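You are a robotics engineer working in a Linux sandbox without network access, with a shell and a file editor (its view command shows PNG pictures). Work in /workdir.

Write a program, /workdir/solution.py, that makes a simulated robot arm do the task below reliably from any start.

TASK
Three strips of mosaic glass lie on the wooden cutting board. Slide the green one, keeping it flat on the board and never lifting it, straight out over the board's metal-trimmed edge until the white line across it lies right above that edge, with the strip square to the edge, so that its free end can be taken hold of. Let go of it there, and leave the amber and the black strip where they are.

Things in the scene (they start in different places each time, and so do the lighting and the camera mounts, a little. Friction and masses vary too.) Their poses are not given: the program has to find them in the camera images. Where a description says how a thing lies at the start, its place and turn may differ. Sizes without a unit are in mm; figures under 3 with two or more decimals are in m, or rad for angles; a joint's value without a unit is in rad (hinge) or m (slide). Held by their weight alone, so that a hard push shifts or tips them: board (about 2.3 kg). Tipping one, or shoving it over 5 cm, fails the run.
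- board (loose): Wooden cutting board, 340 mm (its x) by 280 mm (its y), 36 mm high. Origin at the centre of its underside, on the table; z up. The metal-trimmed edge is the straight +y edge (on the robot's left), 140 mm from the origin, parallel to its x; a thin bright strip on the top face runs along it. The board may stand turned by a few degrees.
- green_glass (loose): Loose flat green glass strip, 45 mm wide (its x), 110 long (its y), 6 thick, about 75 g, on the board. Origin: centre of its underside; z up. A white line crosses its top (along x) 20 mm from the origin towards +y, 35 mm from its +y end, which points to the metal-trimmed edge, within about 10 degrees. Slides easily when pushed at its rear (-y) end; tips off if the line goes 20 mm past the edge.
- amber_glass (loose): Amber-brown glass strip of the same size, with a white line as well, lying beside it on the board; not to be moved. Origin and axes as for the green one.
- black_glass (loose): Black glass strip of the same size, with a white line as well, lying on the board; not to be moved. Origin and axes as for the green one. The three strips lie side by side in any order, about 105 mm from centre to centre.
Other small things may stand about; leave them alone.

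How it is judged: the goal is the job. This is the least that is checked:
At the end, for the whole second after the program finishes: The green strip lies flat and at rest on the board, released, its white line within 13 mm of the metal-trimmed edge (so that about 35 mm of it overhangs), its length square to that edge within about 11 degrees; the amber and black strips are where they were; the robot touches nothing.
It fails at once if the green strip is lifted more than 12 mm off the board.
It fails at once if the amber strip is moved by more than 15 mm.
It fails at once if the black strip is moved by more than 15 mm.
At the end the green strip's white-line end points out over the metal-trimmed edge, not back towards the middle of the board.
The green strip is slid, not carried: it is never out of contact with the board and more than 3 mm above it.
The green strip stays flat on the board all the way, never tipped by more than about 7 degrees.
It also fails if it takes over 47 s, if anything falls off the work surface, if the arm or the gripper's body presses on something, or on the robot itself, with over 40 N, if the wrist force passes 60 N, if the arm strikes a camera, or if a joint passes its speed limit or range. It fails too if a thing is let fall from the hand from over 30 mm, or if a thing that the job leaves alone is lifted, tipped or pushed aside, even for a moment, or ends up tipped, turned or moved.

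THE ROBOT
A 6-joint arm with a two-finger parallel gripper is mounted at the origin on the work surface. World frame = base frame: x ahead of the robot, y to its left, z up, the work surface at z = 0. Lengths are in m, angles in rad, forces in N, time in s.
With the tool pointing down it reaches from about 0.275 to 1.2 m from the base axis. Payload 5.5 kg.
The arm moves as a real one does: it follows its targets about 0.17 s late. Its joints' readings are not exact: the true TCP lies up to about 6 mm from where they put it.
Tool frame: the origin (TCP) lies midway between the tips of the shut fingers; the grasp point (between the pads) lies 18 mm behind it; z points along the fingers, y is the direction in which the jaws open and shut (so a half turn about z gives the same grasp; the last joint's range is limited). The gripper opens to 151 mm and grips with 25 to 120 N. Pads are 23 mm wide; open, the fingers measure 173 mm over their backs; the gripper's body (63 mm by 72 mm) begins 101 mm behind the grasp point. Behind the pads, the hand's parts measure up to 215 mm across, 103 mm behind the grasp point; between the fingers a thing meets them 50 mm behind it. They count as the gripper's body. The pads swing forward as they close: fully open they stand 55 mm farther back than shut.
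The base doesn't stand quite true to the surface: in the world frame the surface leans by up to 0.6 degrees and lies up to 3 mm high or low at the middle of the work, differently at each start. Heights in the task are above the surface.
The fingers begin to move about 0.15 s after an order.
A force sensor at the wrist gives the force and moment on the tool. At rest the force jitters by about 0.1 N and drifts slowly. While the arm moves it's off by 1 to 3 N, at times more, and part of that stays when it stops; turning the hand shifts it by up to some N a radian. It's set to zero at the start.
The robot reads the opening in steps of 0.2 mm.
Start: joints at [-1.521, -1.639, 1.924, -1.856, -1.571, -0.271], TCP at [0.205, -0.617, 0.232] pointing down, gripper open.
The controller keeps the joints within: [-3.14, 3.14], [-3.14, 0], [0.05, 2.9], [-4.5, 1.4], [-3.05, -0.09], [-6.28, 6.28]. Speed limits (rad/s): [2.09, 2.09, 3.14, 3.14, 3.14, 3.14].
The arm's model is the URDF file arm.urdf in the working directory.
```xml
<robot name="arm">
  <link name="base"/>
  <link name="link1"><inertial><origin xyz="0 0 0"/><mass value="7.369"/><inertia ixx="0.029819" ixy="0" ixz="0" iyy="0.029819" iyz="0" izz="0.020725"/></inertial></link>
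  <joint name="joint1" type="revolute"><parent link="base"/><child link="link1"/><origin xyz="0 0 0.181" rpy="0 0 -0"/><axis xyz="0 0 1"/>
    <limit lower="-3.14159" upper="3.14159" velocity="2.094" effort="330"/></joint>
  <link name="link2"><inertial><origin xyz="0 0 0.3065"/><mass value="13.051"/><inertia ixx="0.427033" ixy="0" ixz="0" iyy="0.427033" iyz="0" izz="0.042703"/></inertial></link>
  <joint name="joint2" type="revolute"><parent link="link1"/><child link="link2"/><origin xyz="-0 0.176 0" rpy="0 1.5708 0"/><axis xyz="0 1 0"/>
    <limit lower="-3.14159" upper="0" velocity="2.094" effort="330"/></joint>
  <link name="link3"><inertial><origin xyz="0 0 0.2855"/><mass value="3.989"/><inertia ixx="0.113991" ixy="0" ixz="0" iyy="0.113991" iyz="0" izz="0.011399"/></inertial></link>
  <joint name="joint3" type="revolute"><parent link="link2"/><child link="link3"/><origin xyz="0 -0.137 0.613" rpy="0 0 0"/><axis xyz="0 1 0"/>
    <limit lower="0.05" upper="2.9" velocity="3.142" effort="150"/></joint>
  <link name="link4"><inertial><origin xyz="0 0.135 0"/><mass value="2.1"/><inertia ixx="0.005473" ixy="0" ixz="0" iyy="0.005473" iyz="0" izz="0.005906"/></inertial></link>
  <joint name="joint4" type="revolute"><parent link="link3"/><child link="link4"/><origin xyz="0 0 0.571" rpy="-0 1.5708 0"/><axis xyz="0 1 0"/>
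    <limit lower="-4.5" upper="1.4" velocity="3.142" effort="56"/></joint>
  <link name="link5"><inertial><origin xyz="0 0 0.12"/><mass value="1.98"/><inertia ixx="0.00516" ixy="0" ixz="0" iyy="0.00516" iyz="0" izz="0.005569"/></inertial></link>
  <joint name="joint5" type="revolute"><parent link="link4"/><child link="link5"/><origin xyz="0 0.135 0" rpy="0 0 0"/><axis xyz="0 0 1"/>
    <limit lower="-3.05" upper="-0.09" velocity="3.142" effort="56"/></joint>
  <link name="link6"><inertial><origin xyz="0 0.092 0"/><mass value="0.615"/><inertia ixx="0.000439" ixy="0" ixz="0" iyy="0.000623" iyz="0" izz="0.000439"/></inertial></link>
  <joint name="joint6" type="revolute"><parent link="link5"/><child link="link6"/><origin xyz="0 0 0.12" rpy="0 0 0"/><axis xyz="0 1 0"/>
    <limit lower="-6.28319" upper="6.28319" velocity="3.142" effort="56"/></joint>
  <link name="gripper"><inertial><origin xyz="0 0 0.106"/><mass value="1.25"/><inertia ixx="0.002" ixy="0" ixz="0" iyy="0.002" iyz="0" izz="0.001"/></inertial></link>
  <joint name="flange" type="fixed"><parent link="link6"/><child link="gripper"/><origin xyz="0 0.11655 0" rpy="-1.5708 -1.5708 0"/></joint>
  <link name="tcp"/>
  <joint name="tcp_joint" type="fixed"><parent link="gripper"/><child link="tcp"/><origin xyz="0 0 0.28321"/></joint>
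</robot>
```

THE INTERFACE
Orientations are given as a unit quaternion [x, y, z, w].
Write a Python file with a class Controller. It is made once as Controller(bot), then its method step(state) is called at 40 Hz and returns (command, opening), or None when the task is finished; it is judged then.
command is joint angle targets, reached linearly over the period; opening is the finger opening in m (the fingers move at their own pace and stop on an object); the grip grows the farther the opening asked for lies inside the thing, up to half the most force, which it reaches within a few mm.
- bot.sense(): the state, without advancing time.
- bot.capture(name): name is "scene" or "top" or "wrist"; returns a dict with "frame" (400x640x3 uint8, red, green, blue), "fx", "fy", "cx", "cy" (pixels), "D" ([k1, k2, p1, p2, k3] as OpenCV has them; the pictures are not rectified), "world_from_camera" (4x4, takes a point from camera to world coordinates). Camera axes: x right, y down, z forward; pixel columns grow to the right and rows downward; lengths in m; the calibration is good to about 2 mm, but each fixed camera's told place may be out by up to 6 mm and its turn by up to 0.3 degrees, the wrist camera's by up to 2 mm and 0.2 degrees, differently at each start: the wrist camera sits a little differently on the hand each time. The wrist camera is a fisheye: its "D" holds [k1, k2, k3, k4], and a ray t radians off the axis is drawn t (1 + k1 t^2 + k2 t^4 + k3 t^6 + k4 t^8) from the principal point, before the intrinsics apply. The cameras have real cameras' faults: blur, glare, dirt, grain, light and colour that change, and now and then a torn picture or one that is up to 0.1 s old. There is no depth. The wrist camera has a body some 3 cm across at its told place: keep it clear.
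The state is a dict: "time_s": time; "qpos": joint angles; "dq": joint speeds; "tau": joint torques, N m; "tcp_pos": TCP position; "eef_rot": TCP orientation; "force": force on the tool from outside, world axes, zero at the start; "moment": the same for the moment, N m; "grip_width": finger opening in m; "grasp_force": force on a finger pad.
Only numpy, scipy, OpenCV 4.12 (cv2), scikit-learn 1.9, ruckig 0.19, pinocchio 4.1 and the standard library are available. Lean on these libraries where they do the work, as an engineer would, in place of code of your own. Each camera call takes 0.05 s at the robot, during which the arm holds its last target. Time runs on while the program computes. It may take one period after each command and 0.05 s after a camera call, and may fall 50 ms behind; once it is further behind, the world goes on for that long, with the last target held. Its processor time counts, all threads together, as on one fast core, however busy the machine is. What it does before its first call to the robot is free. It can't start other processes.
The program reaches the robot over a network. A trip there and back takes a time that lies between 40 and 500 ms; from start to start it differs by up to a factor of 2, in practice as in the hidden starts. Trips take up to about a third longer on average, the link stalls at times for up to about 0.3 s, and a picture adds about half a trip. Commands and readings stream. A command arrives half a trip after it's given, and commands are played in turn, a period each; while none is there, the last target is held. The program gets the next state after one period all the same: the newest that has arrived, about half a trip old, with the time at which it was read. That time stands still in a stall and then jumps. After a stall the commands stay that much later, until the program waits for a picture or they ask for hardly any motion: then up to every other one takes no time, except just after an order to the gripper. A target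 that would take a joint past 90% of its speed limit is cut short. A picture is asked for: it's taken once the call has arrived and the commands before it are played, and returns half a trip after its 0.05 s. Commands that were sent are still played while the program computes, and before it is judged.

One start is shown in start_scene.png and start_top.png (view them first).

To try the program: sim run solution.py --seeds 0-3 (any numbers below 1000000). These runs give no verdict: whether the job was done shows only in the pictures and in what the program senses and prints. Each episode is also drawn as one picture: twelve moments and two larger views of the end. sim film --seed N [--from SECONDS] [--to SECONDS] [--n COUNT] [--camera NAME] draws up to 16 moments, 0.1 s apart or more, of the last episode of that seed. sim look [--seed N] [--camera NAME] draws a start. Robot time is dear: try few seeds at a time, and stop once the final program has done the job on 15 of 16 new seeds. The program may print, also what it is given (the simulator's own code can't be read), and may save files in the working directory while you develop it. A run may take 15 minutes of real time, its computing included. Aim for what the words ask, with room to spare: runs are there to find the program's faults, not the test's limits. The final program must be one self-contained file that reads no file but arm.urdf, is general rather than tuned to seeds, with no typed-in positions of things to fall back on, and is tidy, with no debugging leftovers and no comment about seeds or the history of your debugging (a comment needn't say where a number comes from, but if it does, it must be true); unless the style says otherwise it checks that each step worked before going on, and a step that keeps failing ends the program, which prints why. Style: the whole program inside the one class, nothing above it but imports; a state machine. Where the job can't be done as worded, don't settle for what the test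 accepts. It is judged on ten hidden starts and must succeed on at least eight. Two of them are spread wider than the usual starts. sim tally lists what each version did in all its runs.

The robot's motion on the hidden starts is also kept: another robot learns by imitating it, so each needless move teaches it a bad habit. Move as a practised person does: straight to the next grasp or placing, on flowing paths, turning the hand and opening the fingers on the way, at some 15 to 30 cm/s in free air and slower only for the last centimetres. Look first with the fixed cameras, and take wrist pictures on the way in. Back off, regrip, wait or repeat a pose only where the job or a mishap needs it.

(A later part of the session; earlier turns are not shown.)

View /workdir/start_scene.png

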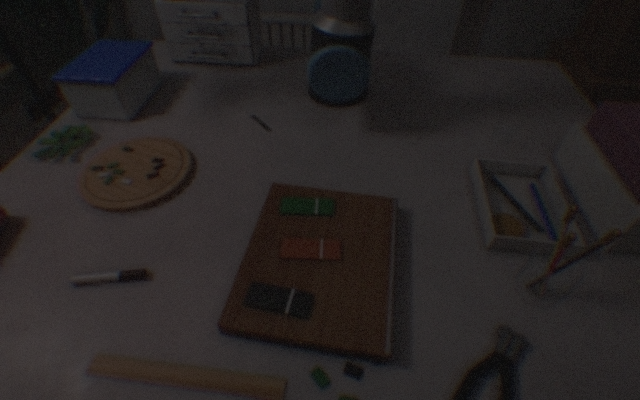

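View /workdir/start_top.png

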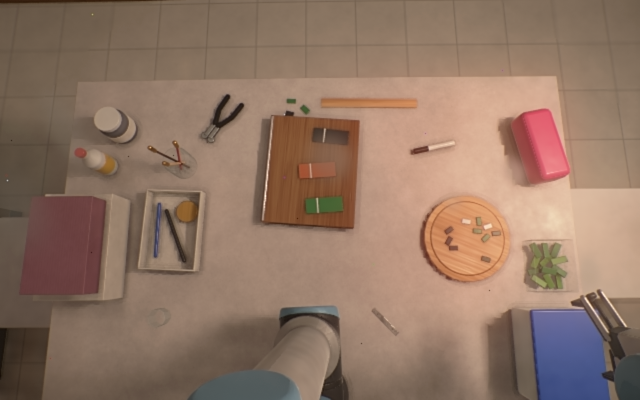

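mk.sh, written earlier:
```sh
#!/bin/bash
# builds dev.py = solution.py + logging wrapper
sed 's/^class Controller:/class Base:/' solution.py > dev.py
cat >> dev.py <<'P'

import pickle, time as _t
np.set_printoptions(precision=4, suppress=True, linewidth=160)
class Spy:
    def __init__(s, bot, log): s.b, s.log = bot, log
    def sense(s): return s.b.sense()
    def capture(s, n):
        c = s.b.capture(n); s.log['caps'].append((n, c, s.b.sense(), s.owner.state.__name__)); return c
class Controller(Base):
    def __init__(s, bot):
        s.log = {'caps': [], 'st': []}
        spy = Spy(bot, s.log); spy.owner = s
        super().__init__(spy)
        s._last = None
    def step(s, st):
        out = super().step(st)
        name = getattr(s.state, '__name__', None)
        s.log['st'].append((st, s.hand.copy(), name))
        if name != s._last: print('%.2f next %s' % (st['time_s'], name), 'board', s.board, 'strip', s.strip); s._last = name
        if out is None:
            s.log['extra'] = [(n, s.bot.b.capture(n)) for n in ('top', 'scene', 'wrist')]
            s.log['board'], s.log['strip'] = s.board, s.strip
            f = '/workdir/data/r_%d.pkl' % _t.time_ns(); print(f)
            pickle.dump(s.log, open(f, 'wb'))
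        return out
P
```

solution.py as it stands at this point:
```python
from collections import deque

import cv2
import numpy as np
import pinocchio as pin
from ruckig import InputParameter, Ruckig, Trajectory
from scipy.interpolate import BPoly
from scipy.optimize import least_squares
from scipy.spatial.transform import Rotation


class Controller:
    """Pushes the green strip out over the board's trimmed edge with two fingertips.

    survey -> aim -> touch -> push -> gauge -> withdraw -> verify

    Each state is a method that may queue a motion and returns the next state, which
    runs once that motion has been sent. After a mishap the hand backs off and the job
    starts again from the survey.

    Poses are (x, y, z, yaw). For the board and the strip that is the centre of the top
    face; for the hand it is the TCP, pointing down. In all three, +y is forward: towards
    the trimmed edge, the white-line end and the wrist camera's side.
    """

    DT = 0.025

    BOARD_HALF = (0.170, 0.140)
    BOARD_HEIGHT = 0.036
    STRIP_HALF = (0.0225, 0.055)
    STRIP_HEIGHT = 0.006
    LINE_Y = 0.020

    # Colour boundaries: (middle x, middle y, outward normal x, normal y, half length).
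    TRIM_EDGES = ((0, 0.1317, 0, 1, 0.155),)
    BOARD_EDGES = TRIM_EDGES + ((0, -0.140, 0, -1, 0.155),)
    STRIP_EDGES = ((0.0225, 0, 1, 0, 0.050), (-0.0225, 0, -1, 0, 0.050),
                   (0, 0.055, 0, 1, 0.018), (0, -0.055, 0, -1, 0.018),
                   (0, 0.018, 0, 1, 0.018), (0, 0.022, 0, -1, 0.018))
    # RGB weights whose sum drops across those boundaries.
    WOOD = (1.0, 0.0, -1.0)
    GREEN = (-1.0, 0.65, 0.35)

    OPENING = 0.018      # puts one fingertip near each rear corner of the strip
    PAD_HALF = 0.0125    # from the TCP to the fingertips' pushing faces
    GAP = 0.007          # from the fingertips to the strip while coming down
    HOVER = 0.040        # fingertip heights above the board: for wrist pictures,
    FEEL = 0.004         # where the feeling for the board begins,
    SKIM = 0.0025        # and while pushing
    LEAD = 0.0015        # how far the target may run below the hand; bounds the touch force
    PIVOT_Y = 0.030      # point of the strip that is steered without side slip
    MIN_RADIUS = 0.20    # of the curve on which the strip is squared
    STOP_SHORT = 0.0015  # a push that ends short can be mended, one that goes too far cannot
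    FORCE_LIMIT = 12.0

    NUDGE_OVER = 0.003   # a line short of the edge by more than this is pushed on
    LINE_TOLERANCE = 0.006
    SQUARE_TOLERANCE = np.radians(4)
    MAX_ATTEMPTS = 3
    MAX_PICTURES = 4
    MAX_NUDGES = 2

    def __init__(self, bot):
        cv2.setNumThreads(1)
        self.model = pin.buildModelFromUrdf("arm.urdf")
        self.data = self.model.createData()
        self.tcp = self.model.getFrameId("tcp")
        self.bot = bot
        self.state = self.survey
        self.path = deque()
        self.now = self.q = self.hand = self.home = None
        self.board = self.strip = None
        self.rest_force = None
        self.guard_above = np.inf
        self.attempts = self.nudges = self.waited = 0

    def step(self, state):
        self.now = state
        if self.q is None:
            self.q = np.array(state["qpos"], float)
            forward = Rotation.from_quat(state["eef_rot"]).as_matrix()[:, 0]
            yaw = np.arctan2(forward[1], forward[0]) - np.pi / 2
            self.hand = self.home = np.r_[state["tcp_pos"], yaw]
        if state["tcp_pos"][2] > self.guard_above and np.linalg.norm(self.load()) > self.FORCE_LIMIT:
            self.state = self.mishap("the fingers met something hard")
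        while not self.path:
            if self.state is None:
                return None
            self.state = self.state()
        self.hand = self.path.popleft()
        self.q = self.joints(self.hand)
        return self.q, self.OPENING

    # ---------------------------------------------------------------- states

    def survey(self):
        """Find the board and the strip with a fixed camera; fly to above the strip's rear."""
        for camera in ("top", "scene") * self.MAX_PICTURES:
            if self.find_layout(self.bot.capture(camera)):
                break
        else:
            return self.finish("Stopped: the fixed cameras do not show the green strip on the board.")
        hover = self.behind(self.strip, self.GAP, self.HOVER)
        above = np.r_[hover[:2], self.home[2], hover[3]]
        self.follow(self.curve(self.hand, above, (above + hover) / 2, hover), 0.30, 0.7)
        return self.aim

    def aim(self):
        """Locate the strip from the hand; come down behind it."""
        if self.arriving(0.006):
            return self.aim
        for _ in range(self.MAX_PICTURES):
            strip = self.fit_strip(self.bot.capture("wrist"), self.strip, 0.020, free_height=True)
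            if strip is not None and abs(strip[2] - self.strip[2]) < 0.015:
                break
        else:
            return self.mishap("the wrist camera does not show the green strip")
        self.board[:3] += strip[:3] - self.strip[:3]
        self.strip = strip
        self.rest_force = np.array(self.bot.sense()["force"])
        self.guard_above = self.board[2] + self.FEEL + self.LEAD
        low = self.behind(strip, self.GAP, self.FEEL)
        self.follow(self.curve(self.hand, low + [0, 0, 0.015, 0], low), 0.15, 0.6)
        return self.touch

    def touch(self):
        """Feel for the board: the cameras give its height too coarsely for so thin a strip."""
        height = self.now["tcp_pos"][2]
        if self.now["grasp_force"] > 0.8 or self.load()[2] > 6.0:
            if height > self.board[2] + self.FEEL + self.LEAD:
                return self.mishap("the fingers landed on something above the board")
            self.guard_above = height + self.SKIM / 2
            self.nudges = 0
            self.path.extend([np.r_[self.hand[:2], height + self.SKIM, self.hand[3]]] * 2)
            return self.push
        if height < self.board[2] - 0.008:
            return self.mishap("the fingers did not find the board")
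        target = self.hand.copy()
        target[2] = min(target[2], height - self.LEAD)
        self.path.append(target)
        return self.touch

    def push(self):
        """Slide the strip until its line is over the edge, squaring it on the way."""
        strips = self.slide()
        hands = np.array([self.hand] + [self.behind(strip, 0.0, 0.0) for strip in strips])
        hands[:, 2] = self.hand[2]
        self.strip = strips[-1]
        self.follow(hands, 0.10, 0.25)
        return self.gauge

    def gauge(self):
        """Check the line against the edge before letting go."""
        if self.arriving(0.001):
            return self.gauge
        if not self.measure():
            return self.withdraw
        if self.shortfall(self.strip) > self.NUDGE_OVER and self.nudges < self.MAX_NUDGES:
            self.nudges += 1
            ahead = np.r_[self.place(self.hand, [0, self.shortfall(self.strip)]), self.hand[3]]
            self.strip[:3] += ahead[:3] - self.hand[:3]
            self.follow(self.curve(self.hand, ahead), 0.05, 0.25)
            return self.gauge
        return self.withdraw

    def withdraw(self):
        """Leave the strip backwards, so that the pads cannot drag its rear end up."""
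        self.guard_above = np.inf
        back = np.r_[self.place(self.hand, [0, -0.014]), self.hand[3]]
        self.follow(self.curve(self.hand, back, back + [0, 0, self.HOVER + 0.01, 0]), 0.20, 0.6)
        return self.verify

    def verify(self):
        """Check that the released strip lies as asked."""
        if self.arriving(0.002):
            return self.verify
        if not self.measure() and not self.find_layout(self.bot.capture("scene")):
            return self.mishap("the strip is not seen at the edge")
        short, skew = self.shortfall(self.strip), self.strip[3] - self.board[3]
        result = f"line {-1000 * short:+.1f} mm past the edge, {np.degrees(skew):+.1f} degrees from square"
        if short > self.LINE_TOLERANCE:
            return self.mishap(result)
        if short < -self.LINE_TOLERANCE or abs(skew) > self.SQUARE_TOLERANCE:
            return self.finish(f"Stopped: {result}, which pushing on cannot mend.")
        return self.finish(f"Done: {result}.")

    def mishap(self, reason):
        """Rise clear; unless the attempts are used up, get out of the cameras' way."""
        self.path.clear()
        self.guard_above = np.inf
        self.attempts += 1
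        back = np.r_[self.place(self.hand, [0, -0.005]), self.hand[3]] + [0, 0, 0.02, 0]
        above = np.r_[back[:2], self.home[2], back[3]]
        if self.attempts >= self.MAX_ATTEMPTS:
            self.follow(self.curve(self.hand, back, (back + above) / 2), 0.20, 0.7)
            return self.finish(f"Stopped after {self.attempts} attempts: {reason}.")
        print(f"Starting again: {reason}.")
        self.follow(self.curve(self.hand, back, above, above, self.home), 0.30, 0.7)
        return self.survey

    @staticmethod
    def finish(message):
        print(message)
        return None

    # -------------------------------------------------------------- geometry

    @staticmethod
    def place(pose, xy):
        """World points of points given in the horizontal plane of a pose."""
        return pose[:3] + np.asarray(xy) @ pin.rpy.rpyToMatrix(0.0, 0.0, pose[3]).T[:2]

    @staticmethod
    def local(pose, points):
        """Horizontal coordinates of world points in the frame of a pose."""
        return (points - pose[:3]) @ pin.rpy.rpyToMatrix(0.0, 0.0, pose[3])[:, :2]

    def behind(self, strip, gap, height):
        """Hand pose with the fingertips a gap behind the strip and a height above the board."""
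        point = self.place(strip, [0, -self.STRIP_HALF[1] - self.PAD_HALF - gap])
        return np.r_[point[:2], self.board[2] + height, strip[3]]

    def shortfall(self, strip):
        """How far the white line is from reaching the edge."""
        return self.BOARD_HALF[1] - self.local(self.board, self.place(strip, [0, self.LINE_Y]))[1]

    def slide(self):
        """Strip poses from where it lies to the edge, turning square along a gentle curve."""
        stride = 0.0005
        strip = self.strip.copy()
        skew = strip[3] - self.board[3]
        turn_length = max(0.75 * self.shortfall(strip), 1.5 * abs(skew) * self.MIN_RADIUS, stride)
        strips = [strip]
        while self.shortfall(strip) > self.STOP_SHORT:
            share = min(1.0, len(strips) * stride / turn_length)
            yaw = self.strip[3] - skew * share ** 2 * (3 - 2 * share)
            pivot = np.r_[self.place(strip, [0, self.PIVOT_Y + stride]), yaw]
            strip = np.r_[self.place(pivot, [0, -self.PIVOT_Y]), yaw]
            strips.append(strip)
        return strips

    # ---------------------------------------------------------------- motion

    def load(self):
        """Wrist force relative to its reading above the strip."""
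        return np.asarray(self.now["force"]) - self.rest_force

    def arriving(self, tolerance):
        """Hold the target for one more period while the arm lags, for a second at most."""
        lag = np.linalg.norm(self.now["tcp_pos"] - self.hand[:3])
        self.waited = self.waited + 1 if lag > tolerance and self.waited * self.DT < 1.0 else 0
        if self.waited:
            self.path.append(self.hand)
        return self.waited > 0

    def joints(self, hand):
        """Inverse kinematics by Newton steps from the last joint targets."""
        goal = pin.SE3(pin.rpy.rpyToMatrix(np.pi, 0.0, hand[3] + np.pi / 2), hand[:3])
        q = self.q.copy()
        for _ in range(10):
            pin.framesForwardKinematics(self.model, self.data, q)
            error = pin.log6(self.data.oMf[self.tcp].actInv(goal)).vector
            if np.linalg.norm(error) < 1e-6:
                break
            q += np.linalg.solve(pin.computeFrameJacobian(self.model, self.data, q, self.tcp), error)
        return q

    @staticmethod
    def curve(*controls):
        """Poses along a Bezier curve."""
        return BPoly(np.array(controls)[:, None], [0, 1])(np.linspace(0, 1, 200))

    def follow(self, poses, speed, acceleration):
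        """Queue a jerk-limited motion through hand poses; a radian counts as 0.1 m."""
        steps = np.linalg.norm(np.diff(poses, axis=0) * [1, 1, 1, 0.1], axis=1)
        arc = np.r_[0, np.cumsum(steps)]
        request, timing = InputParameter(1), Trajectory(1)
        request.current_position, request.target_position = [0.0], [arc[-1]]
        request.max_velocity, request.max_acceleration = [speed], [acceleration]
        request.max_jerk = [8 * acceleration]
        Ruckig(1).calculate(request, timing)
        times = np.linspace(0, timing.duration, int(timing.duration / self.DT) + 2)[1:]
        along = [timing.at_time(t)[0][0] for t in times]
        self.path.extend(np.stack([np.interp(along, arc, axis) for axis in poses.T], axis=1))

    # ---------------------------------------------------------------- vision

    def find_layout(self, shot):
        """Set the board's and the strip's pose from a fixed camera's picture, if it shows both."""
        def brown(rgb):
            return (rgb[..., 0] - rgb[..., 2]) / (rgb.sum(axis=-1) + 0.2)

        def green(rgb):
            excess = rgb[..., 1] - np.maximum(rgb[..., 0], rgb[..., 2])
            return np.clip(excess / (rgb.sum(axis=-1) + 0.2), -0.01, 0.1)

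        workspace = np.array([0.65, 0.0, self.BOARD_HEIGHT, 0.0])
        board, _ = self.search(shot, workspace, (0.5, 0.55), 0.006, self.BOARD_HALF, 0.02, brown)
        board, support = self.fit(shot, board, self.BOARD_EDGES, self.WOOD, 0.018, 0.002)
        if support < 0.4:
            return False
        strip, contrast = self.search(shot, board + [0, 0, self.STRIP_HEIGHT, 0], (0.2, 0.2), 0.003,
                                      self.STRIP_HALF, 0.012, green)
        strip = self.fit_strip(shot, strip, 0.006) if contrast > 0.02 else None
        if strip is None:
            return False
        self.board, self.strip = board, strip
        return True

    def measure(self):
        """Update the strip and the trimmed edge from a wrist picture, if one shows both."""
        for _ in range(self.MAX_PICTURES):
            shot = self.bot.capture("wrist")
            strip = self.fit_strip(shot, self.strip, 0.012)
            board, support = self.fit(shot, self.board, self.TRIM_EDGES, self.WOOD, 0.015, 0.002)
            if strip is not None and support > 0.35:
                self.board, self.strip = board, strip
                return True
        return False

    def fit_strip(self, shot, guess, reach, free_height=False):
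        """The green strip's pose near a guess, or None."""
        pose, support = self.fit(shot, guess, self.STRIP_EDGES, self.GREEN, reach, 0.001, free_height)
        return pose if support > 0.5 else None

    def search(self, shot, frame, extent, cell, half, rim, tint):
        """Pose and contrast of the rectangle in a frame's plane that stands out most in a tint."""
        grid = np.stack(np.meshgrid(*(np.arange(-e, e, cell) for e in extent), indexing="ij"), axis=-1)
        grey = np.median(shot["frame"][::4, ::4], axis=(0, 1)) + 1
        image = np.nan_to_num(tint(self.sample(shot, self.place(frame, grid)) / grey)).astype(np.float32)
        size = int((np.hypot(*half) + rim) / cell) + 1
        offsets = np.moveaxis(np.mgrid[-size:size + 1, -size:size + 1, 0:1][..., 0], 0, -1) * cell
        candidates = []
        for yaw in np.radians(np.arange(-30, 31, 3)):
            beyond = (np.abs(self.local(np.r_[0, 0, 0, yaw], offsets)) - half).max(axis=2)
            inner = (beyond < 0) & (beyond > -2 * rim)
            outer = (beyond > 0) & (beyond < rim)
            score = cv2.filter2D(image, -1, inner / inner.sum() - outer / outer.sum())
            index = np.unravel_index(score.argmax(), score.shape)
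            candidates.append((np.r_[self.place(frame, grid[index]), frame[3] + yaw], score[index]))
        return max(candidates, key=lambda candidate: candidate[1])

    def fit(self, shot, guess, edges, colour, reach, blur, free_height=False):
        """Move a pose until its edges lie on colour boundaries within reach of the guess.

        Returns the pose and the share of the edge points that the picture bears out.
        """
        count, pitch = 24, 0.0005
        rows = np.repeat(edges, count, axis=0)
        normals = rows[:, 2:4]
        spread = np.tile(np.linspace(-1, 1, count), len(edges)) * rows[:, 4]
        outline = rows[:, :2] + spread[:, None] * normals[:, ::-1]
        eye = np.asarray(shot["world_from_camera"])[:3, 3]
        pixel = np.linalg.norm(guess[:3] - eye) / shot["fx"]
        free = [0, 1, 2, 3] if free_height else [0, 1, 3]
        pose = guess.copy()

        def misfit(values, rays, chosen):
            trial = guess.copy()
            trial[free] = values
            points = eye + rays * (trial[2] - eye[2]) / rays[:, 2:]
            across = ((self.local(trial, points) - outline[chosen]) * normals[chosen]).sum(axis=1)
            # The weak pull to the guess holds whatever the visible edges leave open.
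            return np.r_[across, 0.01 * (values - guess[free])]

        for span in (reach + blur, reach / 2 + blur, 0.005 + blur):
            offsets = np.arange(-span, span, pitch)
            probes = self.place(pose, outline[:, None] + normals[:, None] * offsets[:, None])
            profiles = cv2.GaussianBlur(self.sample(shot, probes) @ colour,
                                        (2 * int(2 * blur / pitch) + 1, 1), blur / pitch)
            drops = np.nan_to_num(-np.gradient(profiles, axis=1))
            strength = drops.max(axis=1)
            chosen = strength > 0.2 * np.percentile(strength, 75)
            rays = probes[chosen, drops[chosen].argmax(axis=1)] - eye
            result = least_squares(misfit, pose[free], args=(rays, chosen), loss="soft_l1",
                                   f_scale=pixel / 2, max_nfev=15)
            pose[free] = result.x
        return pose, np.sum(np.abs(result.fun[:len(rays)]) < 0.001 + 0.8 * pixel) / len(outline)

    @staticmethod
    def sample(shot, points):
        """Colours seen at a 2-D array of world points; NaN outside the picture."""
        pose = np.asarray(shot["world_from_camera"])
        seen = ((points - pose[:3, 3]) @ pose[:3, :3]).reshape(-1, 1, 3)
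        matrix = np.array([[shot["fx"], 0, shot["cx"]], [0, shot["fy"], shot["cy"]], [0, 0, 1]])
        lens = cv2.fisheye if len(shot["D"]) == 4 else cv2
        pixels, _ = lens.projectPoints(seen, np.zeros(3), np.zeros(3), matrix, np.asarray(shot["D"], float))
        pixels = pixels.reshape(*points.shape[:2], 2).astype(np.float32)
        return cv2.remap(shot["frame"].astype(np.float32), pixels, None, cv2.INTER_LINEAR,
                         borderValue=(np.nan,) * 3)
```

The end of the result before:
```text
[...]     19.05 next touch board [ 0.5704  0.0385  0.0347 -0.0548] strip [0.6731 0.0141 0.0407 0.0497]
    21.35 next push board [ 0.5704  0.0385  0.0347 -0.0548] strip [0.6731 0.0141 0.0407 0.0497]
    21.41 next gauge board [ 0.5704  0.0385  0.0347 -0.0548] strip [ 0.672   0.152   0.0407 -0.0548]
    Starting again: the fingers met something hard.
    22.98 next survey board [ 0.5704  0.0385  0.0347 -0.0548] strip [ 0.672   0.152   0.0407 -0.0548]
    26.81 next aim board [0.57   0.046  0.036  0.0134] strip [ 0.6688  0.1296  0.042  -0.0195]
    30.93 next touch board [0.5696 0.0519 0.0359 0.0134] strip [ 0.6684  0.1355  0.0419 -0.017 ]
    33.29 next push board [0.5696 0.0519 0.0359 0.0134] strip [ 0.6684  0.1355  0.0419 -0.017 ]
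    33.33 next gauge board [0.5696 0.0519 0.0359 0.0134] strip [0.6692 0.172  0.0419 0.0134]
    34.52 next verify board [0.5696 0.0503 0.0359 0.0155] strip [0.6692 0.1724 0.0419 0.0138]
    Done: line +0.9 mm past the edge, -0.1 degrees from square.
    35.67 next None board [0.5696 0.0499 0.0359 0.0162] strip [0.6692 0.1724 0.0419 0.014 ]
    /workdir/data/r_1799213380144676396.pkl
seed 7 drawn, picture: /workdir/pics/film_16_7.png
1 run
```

```bash
cd /workdir; python3 - <<'E'
s=open('solution.py').read()
s=s.replace("SKIM = 0.0025 ","SKIM = 0.0028 ")
s=s.replace("    FORCE_LIMIT = 12.0\n","")
s=s.replace("""        if state["tcp_pos"][2] > self.guard_above and np.linalg.norm(self.load()) > self.FORCE_LIMIT:
""","""        if state["tcp_pos"][2] > self.guard_above and self.in_contact():
""")
s=s.replace("""        if self.now["grasp_force"] > 0.8 or self.load()[2] > 6.0:
            if height > self.board[2] + self.FEEL + self.LEAD:
                return self.mishap("the fingers landed on something above the board")
""","""        if self.in_contact():
""")
s=s.replace('''    def load(self):
        """Wrist force relative to its reading above the strip."""
        return np.asarray(self.now["force"]) - self.rest_force
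''','''    def in_contact(self):
        """Whether the fingers bear on something harder than the sliding strip."""
        load = np.linalg.norm(self.now["force"] - self.rest_force)
        return self.now["grasp_force"] > self.PAD_FORCE or load > self.WRIST_FORCE
''')
s=s.replace("\n    NUDGE_OVER =","    PAD_FORCE = 1.0\n    WRIST_FORCE = 9.0\n\n    NUDGE_OVER =")
s=s.replace("self.guard_above = np.inf\n        self.attempts = ","self.guard_above = np.inf  # contact with the TCP above this height is a mishap\n        self.attempts = ")
open('solution.py','w').write(s)
E
./mk.sh
cp dev.py f2.py; cat >> f2.py <<'E'
_p=Controller.push
def push(s):
    r=_p(s)
    if s.attempts==0:
        y0=s.path[0][1]
        for h in s.path: h[2]-=0.035*(h[1]-y0)
    return r
Controller.push=push
E
sim run f2.py --seeds 7; sim run solution.py --seeds 100-103
```

```text
seed 7: ran (13.02 s, 0.1 s of it while the program computed)
  peaks (forces smoothed over 0.04 s; joint_speed as a share of its limit): {'wrist_N': 36.74, 'joint_speed': 0.24}
  printed:
    0.00 next aim board [ 0.5704  0.0328  0.036  -0.0542] strip [0.6728 0.0083 0.042  0.0476]
    3.87 next touch board [ 0.5706  0.0386  0.0355 -0.0542] strip [0.673  0.0141 0.0415 0.0491]
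    6.32 next push board [ 0.5706  0.0386  0.0355 -0.0542] strip [0.673  0.0141 0.0415 0.0491]
    6.36 next gauge board [ 0.5706  0.0386  0.0355 -0.0542] strip [ 0.672   0.152   0.0415 -0.0542]
    9.38 next verify board [0.5707 0.0338 0.0355 0.0125] strip [0.6646 0.1535 0.0415 0.1364]
    Stopped: line -1.9 mm past the edge, +6.7 degrees from square, which pushing on cannot mend.
    10.71 next None board [0.5707 0.0326 0.0355 0.0228] strip [0.665  0.1531 0.0415 0.1397]
    /workdir/data/r_1799213416021548008.pkl
seed 7 drawn, picture: /workdir/pics/film_17_7.png
1 run
seed 100: ran (11.46 s, 0.07 s of it while the program computed)
  peaks (forces smoothed over 0.04 s; joint_speed as a share of its limit): {'wrist_N': 24.78, 'joint_speed': 0.29}
  printed:
    Done: line -0.7 mm past the edge, -0.7 degrees from square.
seed 101: ran (10.93 s, 0.07 s of it while the program computed)
  peaks (forces smoothed over 0.04 s; joint_speed as a share of its limit): {'wrist_N': 14.62, 'joint_speed': 0.27}
  printed:
    Done: line -0.2 mm past the edge, -0.3 degrees from square.
seed 102: ran (10.47 s, 0.07 s of it while the program computed)
  peaks (forces smoothed over 0.04 s; joint_speed as a share of its limit): {'wrist_N': 20.96, 'joint_speed': 0.29}
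  printed:
    Done: line +1.1 mm past the edge, -0.7 degrees from square.
seed 103: ran (10.74 s, 0.06 s of it while the program computed)
  peaks (forces smoothed over 0.04 s; joint_speed as a share of its limit): {'wrist_N': 21.38, 'joint_speed': 0.51}
  printed:
    Done: line +0.1 mm past the edge, -0.4 degrees from square.
seed 100 drawn, picture: /workdir/pics/film_21_100.png
seed 101 drawn, picture: /workdir/pics/film_21_101.png
seed 102 drawn, picture: /workdir/pics/film_21_102.png
seed 103 drawn, picture: /workdir/pics/film_21_103.png
4 run
```

```bash
cd /workdir; python3 - <<'E'
s=open('solution.py').read()
def r(a,b):
    global s
    assert a in s,a
    s=s.replace(a,b)
r("""        self.rest_force = None
        self.guard_above = np.inf  # contact with the TCP above this height is a mishap
""","""        self.rest_force = None
        self.touch_point = None  # while set, hard contact anywhere else is a mishap
""")
r("""        if state["tcp_pos"][2] > self.guard_above and self.in_contact():
""","""        if self.touch_point is not None and self.in_contact() and not self.at_touch_point():
""")
r("        self.guard_above = self.board[2] + self.FEEL + self.LEAD\n","        self.touch_point = self.behind(strip, self.GAP, 0.0)[:3]\n")
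r("            self.guard_above = height + self.SKIM / 2\n","            self.touch_point = np.array(self.now[\"tcp_pos\"])\n")
r("        self.guard_above = np.inf\n","        self.touch_point = None\n")
r("if height < self.board[2] - 0.008:","if height < self.board[2] - self.TOUCH_RADIUS:")
r("    PIVOT_Y =","    TOUCH_RADIUS = 0.0055\n    PIVOT_Y =")
r("""    def arriving(self""",'''    def at_touch_point(self):
        return np.linalg.norm(self.now["tcp_pos"] - self.touch_point) < self.TOUCH_RADIUS

    def arriving(self''')
open('solution.py','w').write(s)
E
./mk.sh; tail -n 9 f2.py > t; cat dev.py > f2.py; sed -n '/^_p=/,$p' t >> f2.py; rm t
sim run f2.py --seeds 7; sim run solution.py --seeds 200-203
```

```text
seed 7: ran (22.54 s, 0.2 s of it while the program computed)
  peaks (forces smoothed over 0.04 s; joint_speed as a share of its limit): {'wrist_N': 19.78, 'joint_speed': 0.26}
  printed:
    0.00 next aim board [ 0.5704  0.0328  0.036  -0.0542] strip [0.6728 0.0083 0.042  0.0476]
    3.87 next touch board [ 0.5706  0.0386  0.0355 -0.0542] strip [0.673  0.0141 0.0415 0.0491]
    6.32 next push board [ 0.5706  0.0386  0.0355 -0.0542] strip [0.673  0.0141 0.0415 0.0491]
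    6.36 next gauge board [ 0.5706  0.0386  0.0355 -0.0542] strip [ 0.672   0.152   0.0415 -0.0542]
    Starting again: the fingers met something hard.
    7.58 next survey board [ 0.5706  0.0386  0.0355 -0.0542] strip [ 0.672   0.152   0.0415 -0.0542]
    11.32 next aim board [ 0.5704  0.0328  0.036  -0.0534] strip [ 0.6699  0.0923  0.042  -0.0411]
    15.49 next touch board [ 0.5702  0.0387  0.0358 -0.0534] strip [ 0.6697  0.0982  0.0418 -0.0415]
    17.88 next push board [ 0.5702  0.0387  0.0358 -0.0534] strip [ 0.6697  0.0982  0.0418 -0.0415]
    17.93 next gauge board [ 0.5702  0.0387  0.0358 -0.0534] strip [ 0.6719  0.1522  0.0418 -0.0534]
    19.27 next verify board [ 0.5701  0.0374  0.0358 -0.0476] strip [ 0.672   0.1526  0.0418 -0.0533]
    Done: line +0.1 mm past the edge, -0.3 degrees from square.
    20.43 next None board [ 0.5701  0.0371  0.0358 -0.0472] strip [ 0.6719  0.1525  0.0418 -0.0532]
    /workdir/data/r_1799213464260456112.pkl
seed 7 drawn, picture: /workdir/pics/film_22_7.png
1 run
seed 200: ran (10.07 s, 0.07 s of it while the program computed)
  peaks (forces smoothed over 0.04 s; joint_speed as a share of its limit): {'wrist_N': 15.83, 'joint_speed': 0.24}
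  printed:
    Done: line +1.7 mm past the edge, -0.3 degrees from square.
seed 201: ran (10.66 s, 0.07 s of it while the program computed)
  peaks (forces smoothed over 0.04 s; joint_speed as a share of its limit): {'wrist_N': 21.62, 'joint_speed': 0.34}
  printed:
    Done: line +0.9 mm past the edge, -0.7 degrees from square.
seed 202: ran (10.35 s, 0.07 s of it while the program computed)
  peaks (forces smoothed over 0.04 s; joint_speed as a share of its limit): {'wrist_N': 19.23, 'joint_speed': 0.28}
  printed:
    Done: line -1.0 mm past the edge, -0.4 degrees from square.
seed 203: ran (9.94 s, 0.07 s of it while the program computed)
  peaks (forces smoothed over 0.04 s; joint_speed as a share of its limit): {'wrist_N': 24.7, 'joint_speed': 0.26}
  printed:
    Done: line -0.3 mm past the edge, -0.3 degrees from square.
seed 200 drawn, picture: /workdir/pics/film_26_200.png
seed 201 drawn, picture: /workdir/pics/film_26_201.png
seed 202 drawn, picture: /workdir/pics/film_26_202.png
seed 203 drawn, picture: /workdir/pics/film_26_203.png
4 run
```

```bash
cd /workdir; for s in 204-207 208-211 212-215; do sim run solution.py --seeds $s | grep -v -e drawn -e printed; done; python3 - <<'E'
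import cv2,glob,numpy as np
ims=[cv2.imread(glob.glob('pics/film_*_%d.png'%s)[0]) for s in range(200,216)]
t=[cv2.resize(i[675:,:600],(440,330),interpolation=cv2.INTER_AREA) for i in ims]
cv2.imwrite('pics/m.png',np.vstack([np.hstack(t[k:k+4]) for k in range(0,16,4)]))
t=[np.hstack([i[30:190,50:250],i[480:640,950:1150]]) for i in ims]
cv2.imwrite('pics/m2.png',np.vstack([np.hstack(t[k:k+4]) for k in range(0,16,4)]))
E
```

View /workdir/pics/m.png

View /workdir/pics/m2.png

```text
seed 204: ran (10.44 s, 0.06 s of it while the program computed)
  peaks (forces smoothed over 0.04 s; joint_speed as a share of its limit): {'wrist_N': 22.34, 'joint_speed': 0.29}
    Done: line -0.4 mm past the edge, -0.3 degrees from square.
seed 205: ran (10.38 s, 0.05 s of it while the program computed)
  peaks (forces smoothed over 0.04 s; joint_speed as a share of its limit): {'wrist_N': 16.47, 'joint_speed': 0.3}
    Done: line +2.7 mm past the edge, -0.3 degrees from square.
seed 206: ran (10.87 s, 0.05 s of it while the program computed)
  peaks (forces smoothed over 0.04 s; joint_speed as a share of its limit): {'wrist_N': 20.61, 'joint_speed': 0.32}
    Done: line +1.8 mm past the edge, -0.5 degrees from square.
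seed 207: ran (9.94 s, 0.05 s of it while the program computed)
  peaks (forces smoothed over 0.04 s; joint_speed as a share of its limit): {'wrist_N': 24.73, 'joint_speed': 0.28}
    Done: line +1.8 mm past the edge, -0.1 degrees from square.
4 run
seed 208: ran (11.33 s, 0.05 s of it while the program computed)
  peaks (forces smoothed over 0.04 s; joint_speed as a share of its limit): {'wrist_N': 18.67, 'joint_speed': 0.24}
    Done: line +1.0 mm past the edge, -0.6 degrees from square.
seed 209: ran (10.17 s, 0.07 s of it while the program computed)
  peaks (forces smoothed over 0.04 s; joint_speed as a share of its limit): {'wrist_N': 25.2, 'joint_speed': 0.34}
    Done: line +0.7 mm past the edge, -0.2 degrees from square.
seed 210: ran (10.64 s, 0.06 s of it while the program computed)
  peaks (forces smoothed over 0.04 s; joint_speed as a share of its limit): {'wrist_N': 26.49, 'joint_speed': 0.26}
    Done: line -1.0 mm past the edge, -0.3 degrees from square.
seed 211: ran (10.86 s, 0.05 s of it while the program computed)
  peaks (forces smoothed over 0.04 s; joint_speed as a share of its limit): {'wrist_N': 29.41, 'joint_speed': 0.32}
    Done: line +0.8 mm past the edge, -0.4 degrees from square.
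4 run
seed 212: ran (10.07 s, 0.07 s of it while the program computed)
  peaks (forces smoothed over 0.04 s; joint_speed as a share of its limit): {'wrist_N': 28.89, 'joint_speed': 0.36}
    Done: line -1.8 mm past the edge, -0.6 degrees from square.
seed 213: ran (10.74 s, 0.05 s of it while the program computed)
  peaks (forces smoothed over 0.04 s; joint_speed as a share of its limit): {'wrist_N': 21.17, 'joint_speed': 0.24}
    Done: line -0.0 mm past the edge, -0.1 degrees from square.
seed 214: ran (9.35 s, 0.07 s of it while the program computed)
  peaks (forces smoothed over 0.04 s; joint_speed as a share of its limit): {'wrist_N': 20.44, 'joint_speed': 0.39}
    Done: line +1.3 mm past the edge, -0.5 degrees from square.
seed 215: ran (9.82 s, 0.07 s of it while the program computed)
  peaks (forces smoothed over 0.04 s; joint_speed as a share of its limit): {'wrist_N': 24.14, 'joint_speed': 0.33}
    Done: line +0.3 mm past the edge, -0.4 degrees from square.
4 run
```

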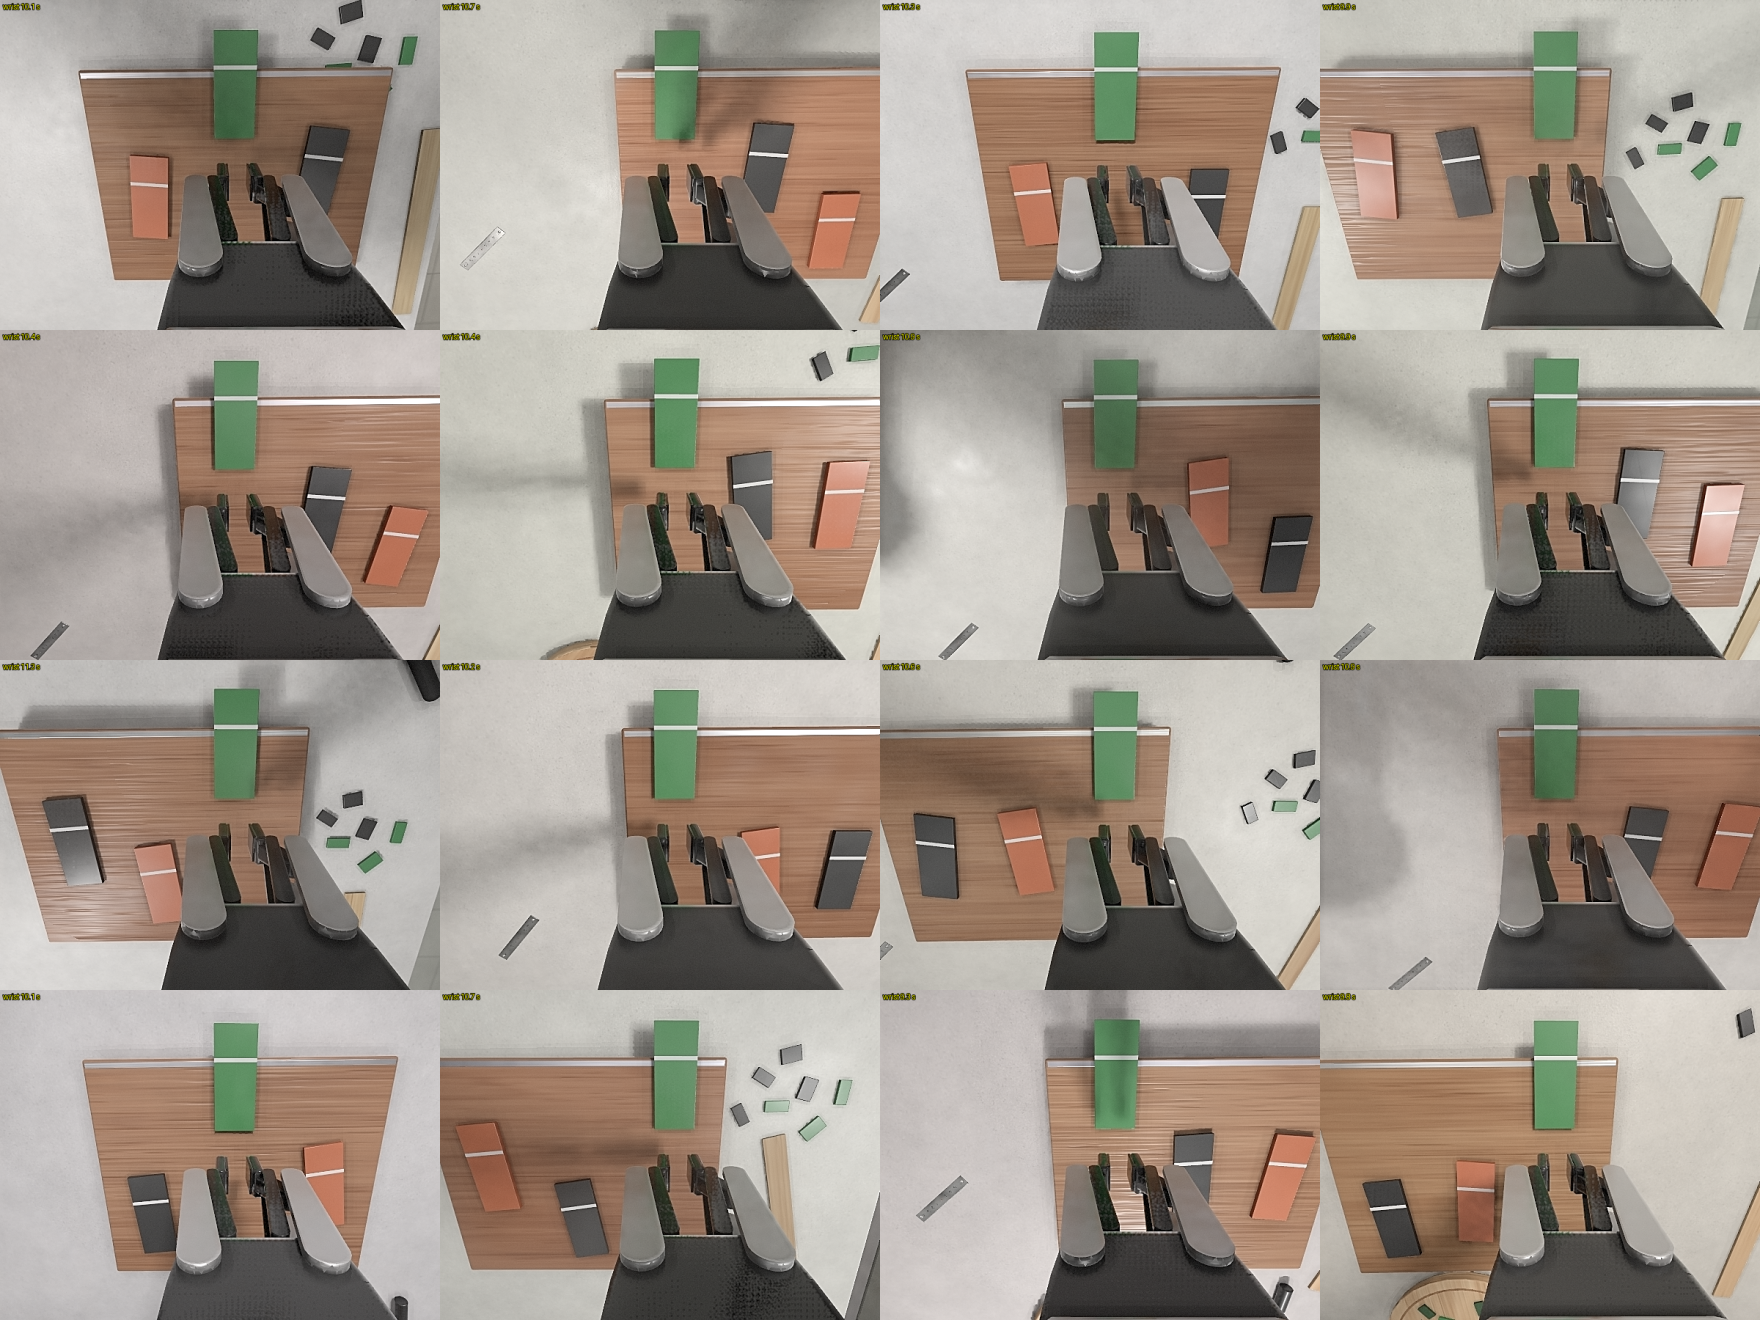

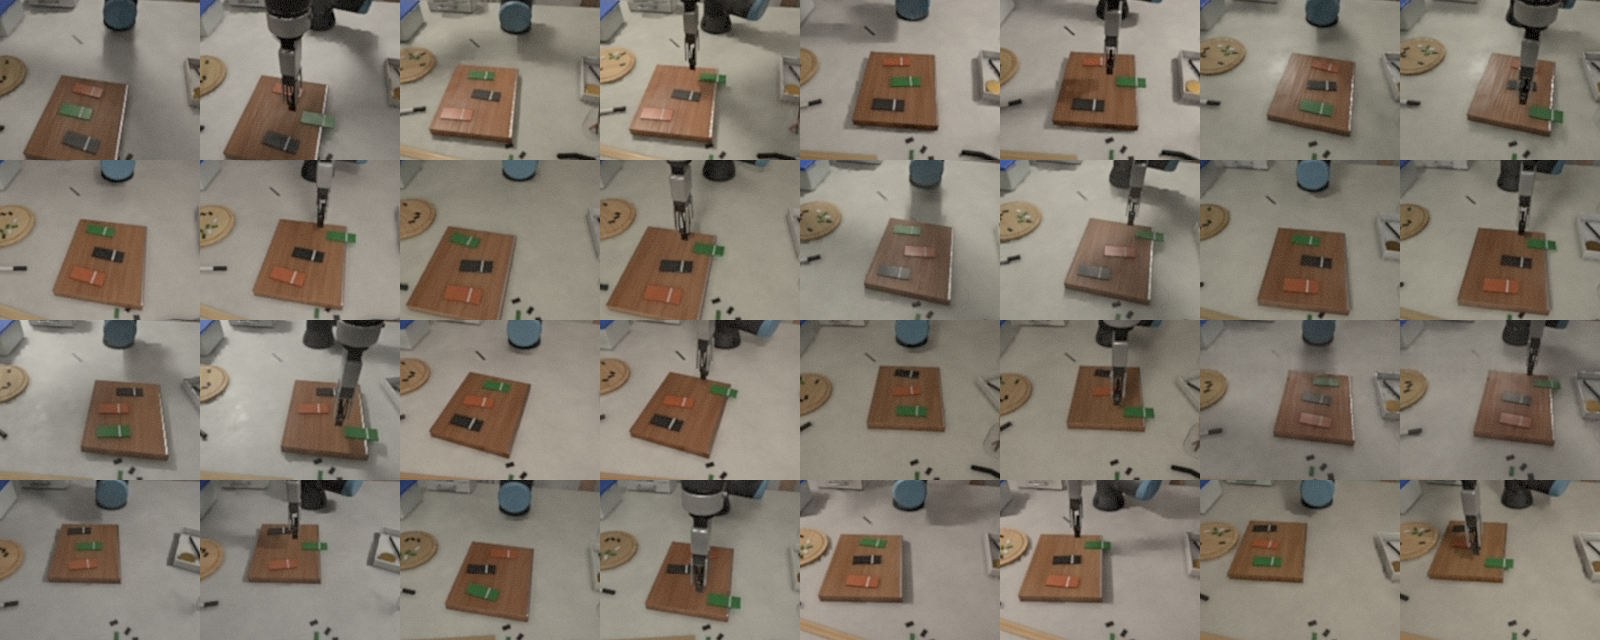

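```bash
cd /workdir; sim film --seed 211 --from 5.5 --to 10.5 --n 12 --camera wrist; sim tally solution.py | tail -8; rm -rf f1.py f2.py dev.py probe0.py an.py lg.py off.py orth.py mont.py mk.sh data __pycache__; sed -n 25,135p solution.py; cp "$(ls -t pics/*211* | head -1)" pics/m.png
```

View /workdir/pics/m.png

```text
picture: /workdir/pics/part_0_211.png
version 2, dev.py: 2 runs, on seeds 0-1; peak wrist force 40 N, highest fall 0 mm, largest shift of a thing to be left alone 1 mm
version 3, dev.py: 4 runs, on seeds 2-5; peak wrist force 19 N, highest fall 0 mm, largest shift of a thing to be left alone 0 mm
version 4, f1.py: 1 runs, on seeds 6; peak wrist force 20 N, highest fall 0 mm, largest shift of a thing to be left alone 0 mm
version 5, f2.py: 1 runs, on seeds 7; peak wrist force 22 N, highest fall 0 mm, largest shift of a thing to be left alone 14 mm
version 6, f2.py: 1 runs, on seeds 7; peak wrist force 37 N, highest fall 0 mm, largest shift of a thing to be left alone 43 mm
version 7, solution.py: 4 runs, on seeds 100-103; peak wrist force 25 N, highest fall 0 mm, largest shift of a thing to be left alone 0 mm
version 8, f2.py: 1 runs, on seeds 7; peak wrist force 20 N, highest fall 0 mm, largest shift of a thing to be left alone 0 mm
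version 9, solution.py as it stands: 16 runs, on seeds 200-215; peak wrist force 29 N, highest fall 0 mm, largest shift of a thing to be left alone 0 mm

    DT = 0.025

    BOARD_HALF = (0.170, 0.140)
    BOARD_HEIGHT = 0.036
    STRIP_HALF = (0.0225, 0.055)
    STRIP_HEIGHT = 0.006
    LINE_Y = 0.020

    # Colour boundaries: (middle x, middle y, outward normal x, normal y, half length).
    TRIM_EDGES = ((0, 0.1317, 0, 1, 0.155),)
    BOARD_EDGES = TRIM_EDGES + ((0, -0.140, 0, -1, 0.155),)
    STRIP_EDGES = ((0.0225, 0, 1, 0, 0.050), (-0.0225, 0, -1, 0, 0.050),
                   (0, 0.055, 0, 1, 0.018), (0, -0.055, 0, -1, 0.018),
                   (0, 0.018, 0, 1, 0.018), (0, 0.022, 0, -1, 0.018))
    # RGB weights whose sum drops across those boundaries.
    WOOD = (1.0, 0.0, -1.0)
    GREEN = (-1.0, 0.65, 0.35)

    OPENING = 0.018      # puts one fingertip near each rear corner of the strip
    PAD_HALF = 0.0125    # from the TCP to the fingertips' pushing faces
    GAP = 0.007          # from the fingertips to the strip while coming down
    HOVER = 0.040        # fingertip heights above the board: for wrist pictures,
    FEEL = 0.004         # where the feeling for the board begins,
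    SKIM = 0.0028        # and while pushing
    LEAD = 0.0015        # how far the target may run below the hand; bounds the touch force
    TOUCH_RADIUS = 0.0055
    PIVOT_Y = 0.030      # point of the strip that is steered without side slip
    MIN_RADIUS = 0.20    # of the curve on which the strip is squared
    STOP_SHORT = 0.0015  # a push that ends short can be mended, one that goes too far cannot
    PAD_FORCE = 1.0
    WRIST_FORCE = 9.0

    NUDGE_OVER = 0.003   # a line short of the edge by more than this is pushed on
    LINE_TOLERANCE = 0.006
    SQUARE_TOLERANCE = np.radians(4)
    MAX_ATTEMPTS = 3
    MAX_PICTURES = 4
    MAX_NUDGES = 2

    def __init__(self, bot):
        cv2.setNumThreads(1)
        self.model = pin.buildModelFromUrdf("arm.urdf")
        self.data = self.model.createData()
        self.tcp = self.model.getFrameId("tcp")
        self.bot = bot
        self.state = self.survey
        self.path = deque()
        self.now = self.q = self.hand = self.home = None
        self.board = self.strip = None
        self.rest_force = None
        self.touch_point = None  # while set, hard contact anywhere else is a mishap
        self.attempts = self.nudges = self.waited = 0

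    def step(self, state):
        self.now = state
        if self.q is None:
            self.q = np.array(state["qpos"], float)
            forward = Rotation.from_quat(state["eef_rot"]).as_matrix()[:, 0]
            yaw = np.arctan2(forward[1], forward[0]) - np.pi / 2
            self.hand = self.home = np.r_[state["tcp_pos"], yaw]
        if self.touch_point is not None and self.in_contact() and not self.at_touch_point():
            self.state = self.mishap("the fingers met something hard")
        while not self.path:
            if self.state is None:
                return None
            self.state = self.state()
        self.hand = self.path.popleft()
        self.q = self.joints(self.hand)
        return self.q, self.OPENING

    # ---------------------------------------------------------------- states

    def survey(self):
        """Find the board and the strip with a fixed camera; fly to above the strip's rear."""
        for camera in ("top", "scene") * self.MAX_PICTURES:
            if self.find_layout(self.bot.capture(camera)):
                break
        else:
            return self.finish("Stopped: the fixed cameras do not show the green strip on the board.")
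        hover = self.behind(self.strip, self.GAP, self.HOVER)
        above = np.r_[hover[:2], self.home[2], hover[3]]
        self.follow(self.curve(self.hand, above, (above + hover) / 2, hover), 0.30, 0.7)
        return self.aim

    def aim(self):
        """Locate the strip from the hand; come down behind it."""
        if self.arriving(0.006):
            return self.aim
        for _ in range(self.MAX_PICTURES):
            strip = self.fit_strip(self.bot.capture("wrist"), self.strip, 0.020, free_height=True)
            if strip is not None and abs(strip[2] - self.strip[2]) < 0.015:
                break
        else:
            return self.mishap("the wrist camera does not show the green strip")
        self.board[:3] += strip[:3] - self.strip[:3]
        self.strip = strip
        self.rest_force = np.array(self.bot.sense()["force"])
        self.touch_point = self.behind(strip, self.GAP, 0.0)[:3]
        low = self.behind(strip, self.GAP, self.FEEL)
        self.follow(self.curve(self.hand, low + [0, 0, 0.015, 0], low), 0.15, 0.6)
        return self.touch

    def touch(self):
        """Feel for the board: the cameras give its height too coarsely for so thin a strip."""
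        height = self.now["tcp_pos"][2]
        if self.in_contact():
            self.touch_point = np.array(self.now["tcp_pos"])
            self.nudges = 0
            self.path.extend([np.r_[self.hand[:2], height + self.SKIM, self.hand[3]]] * 2)
            return self.push
```

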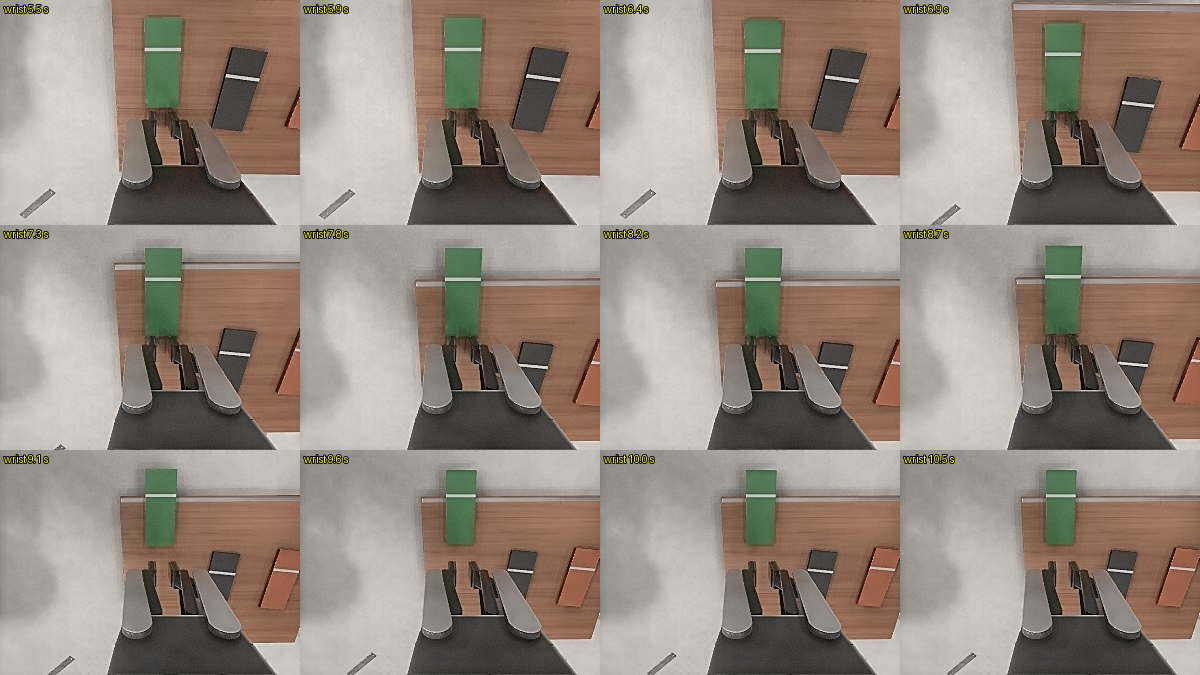

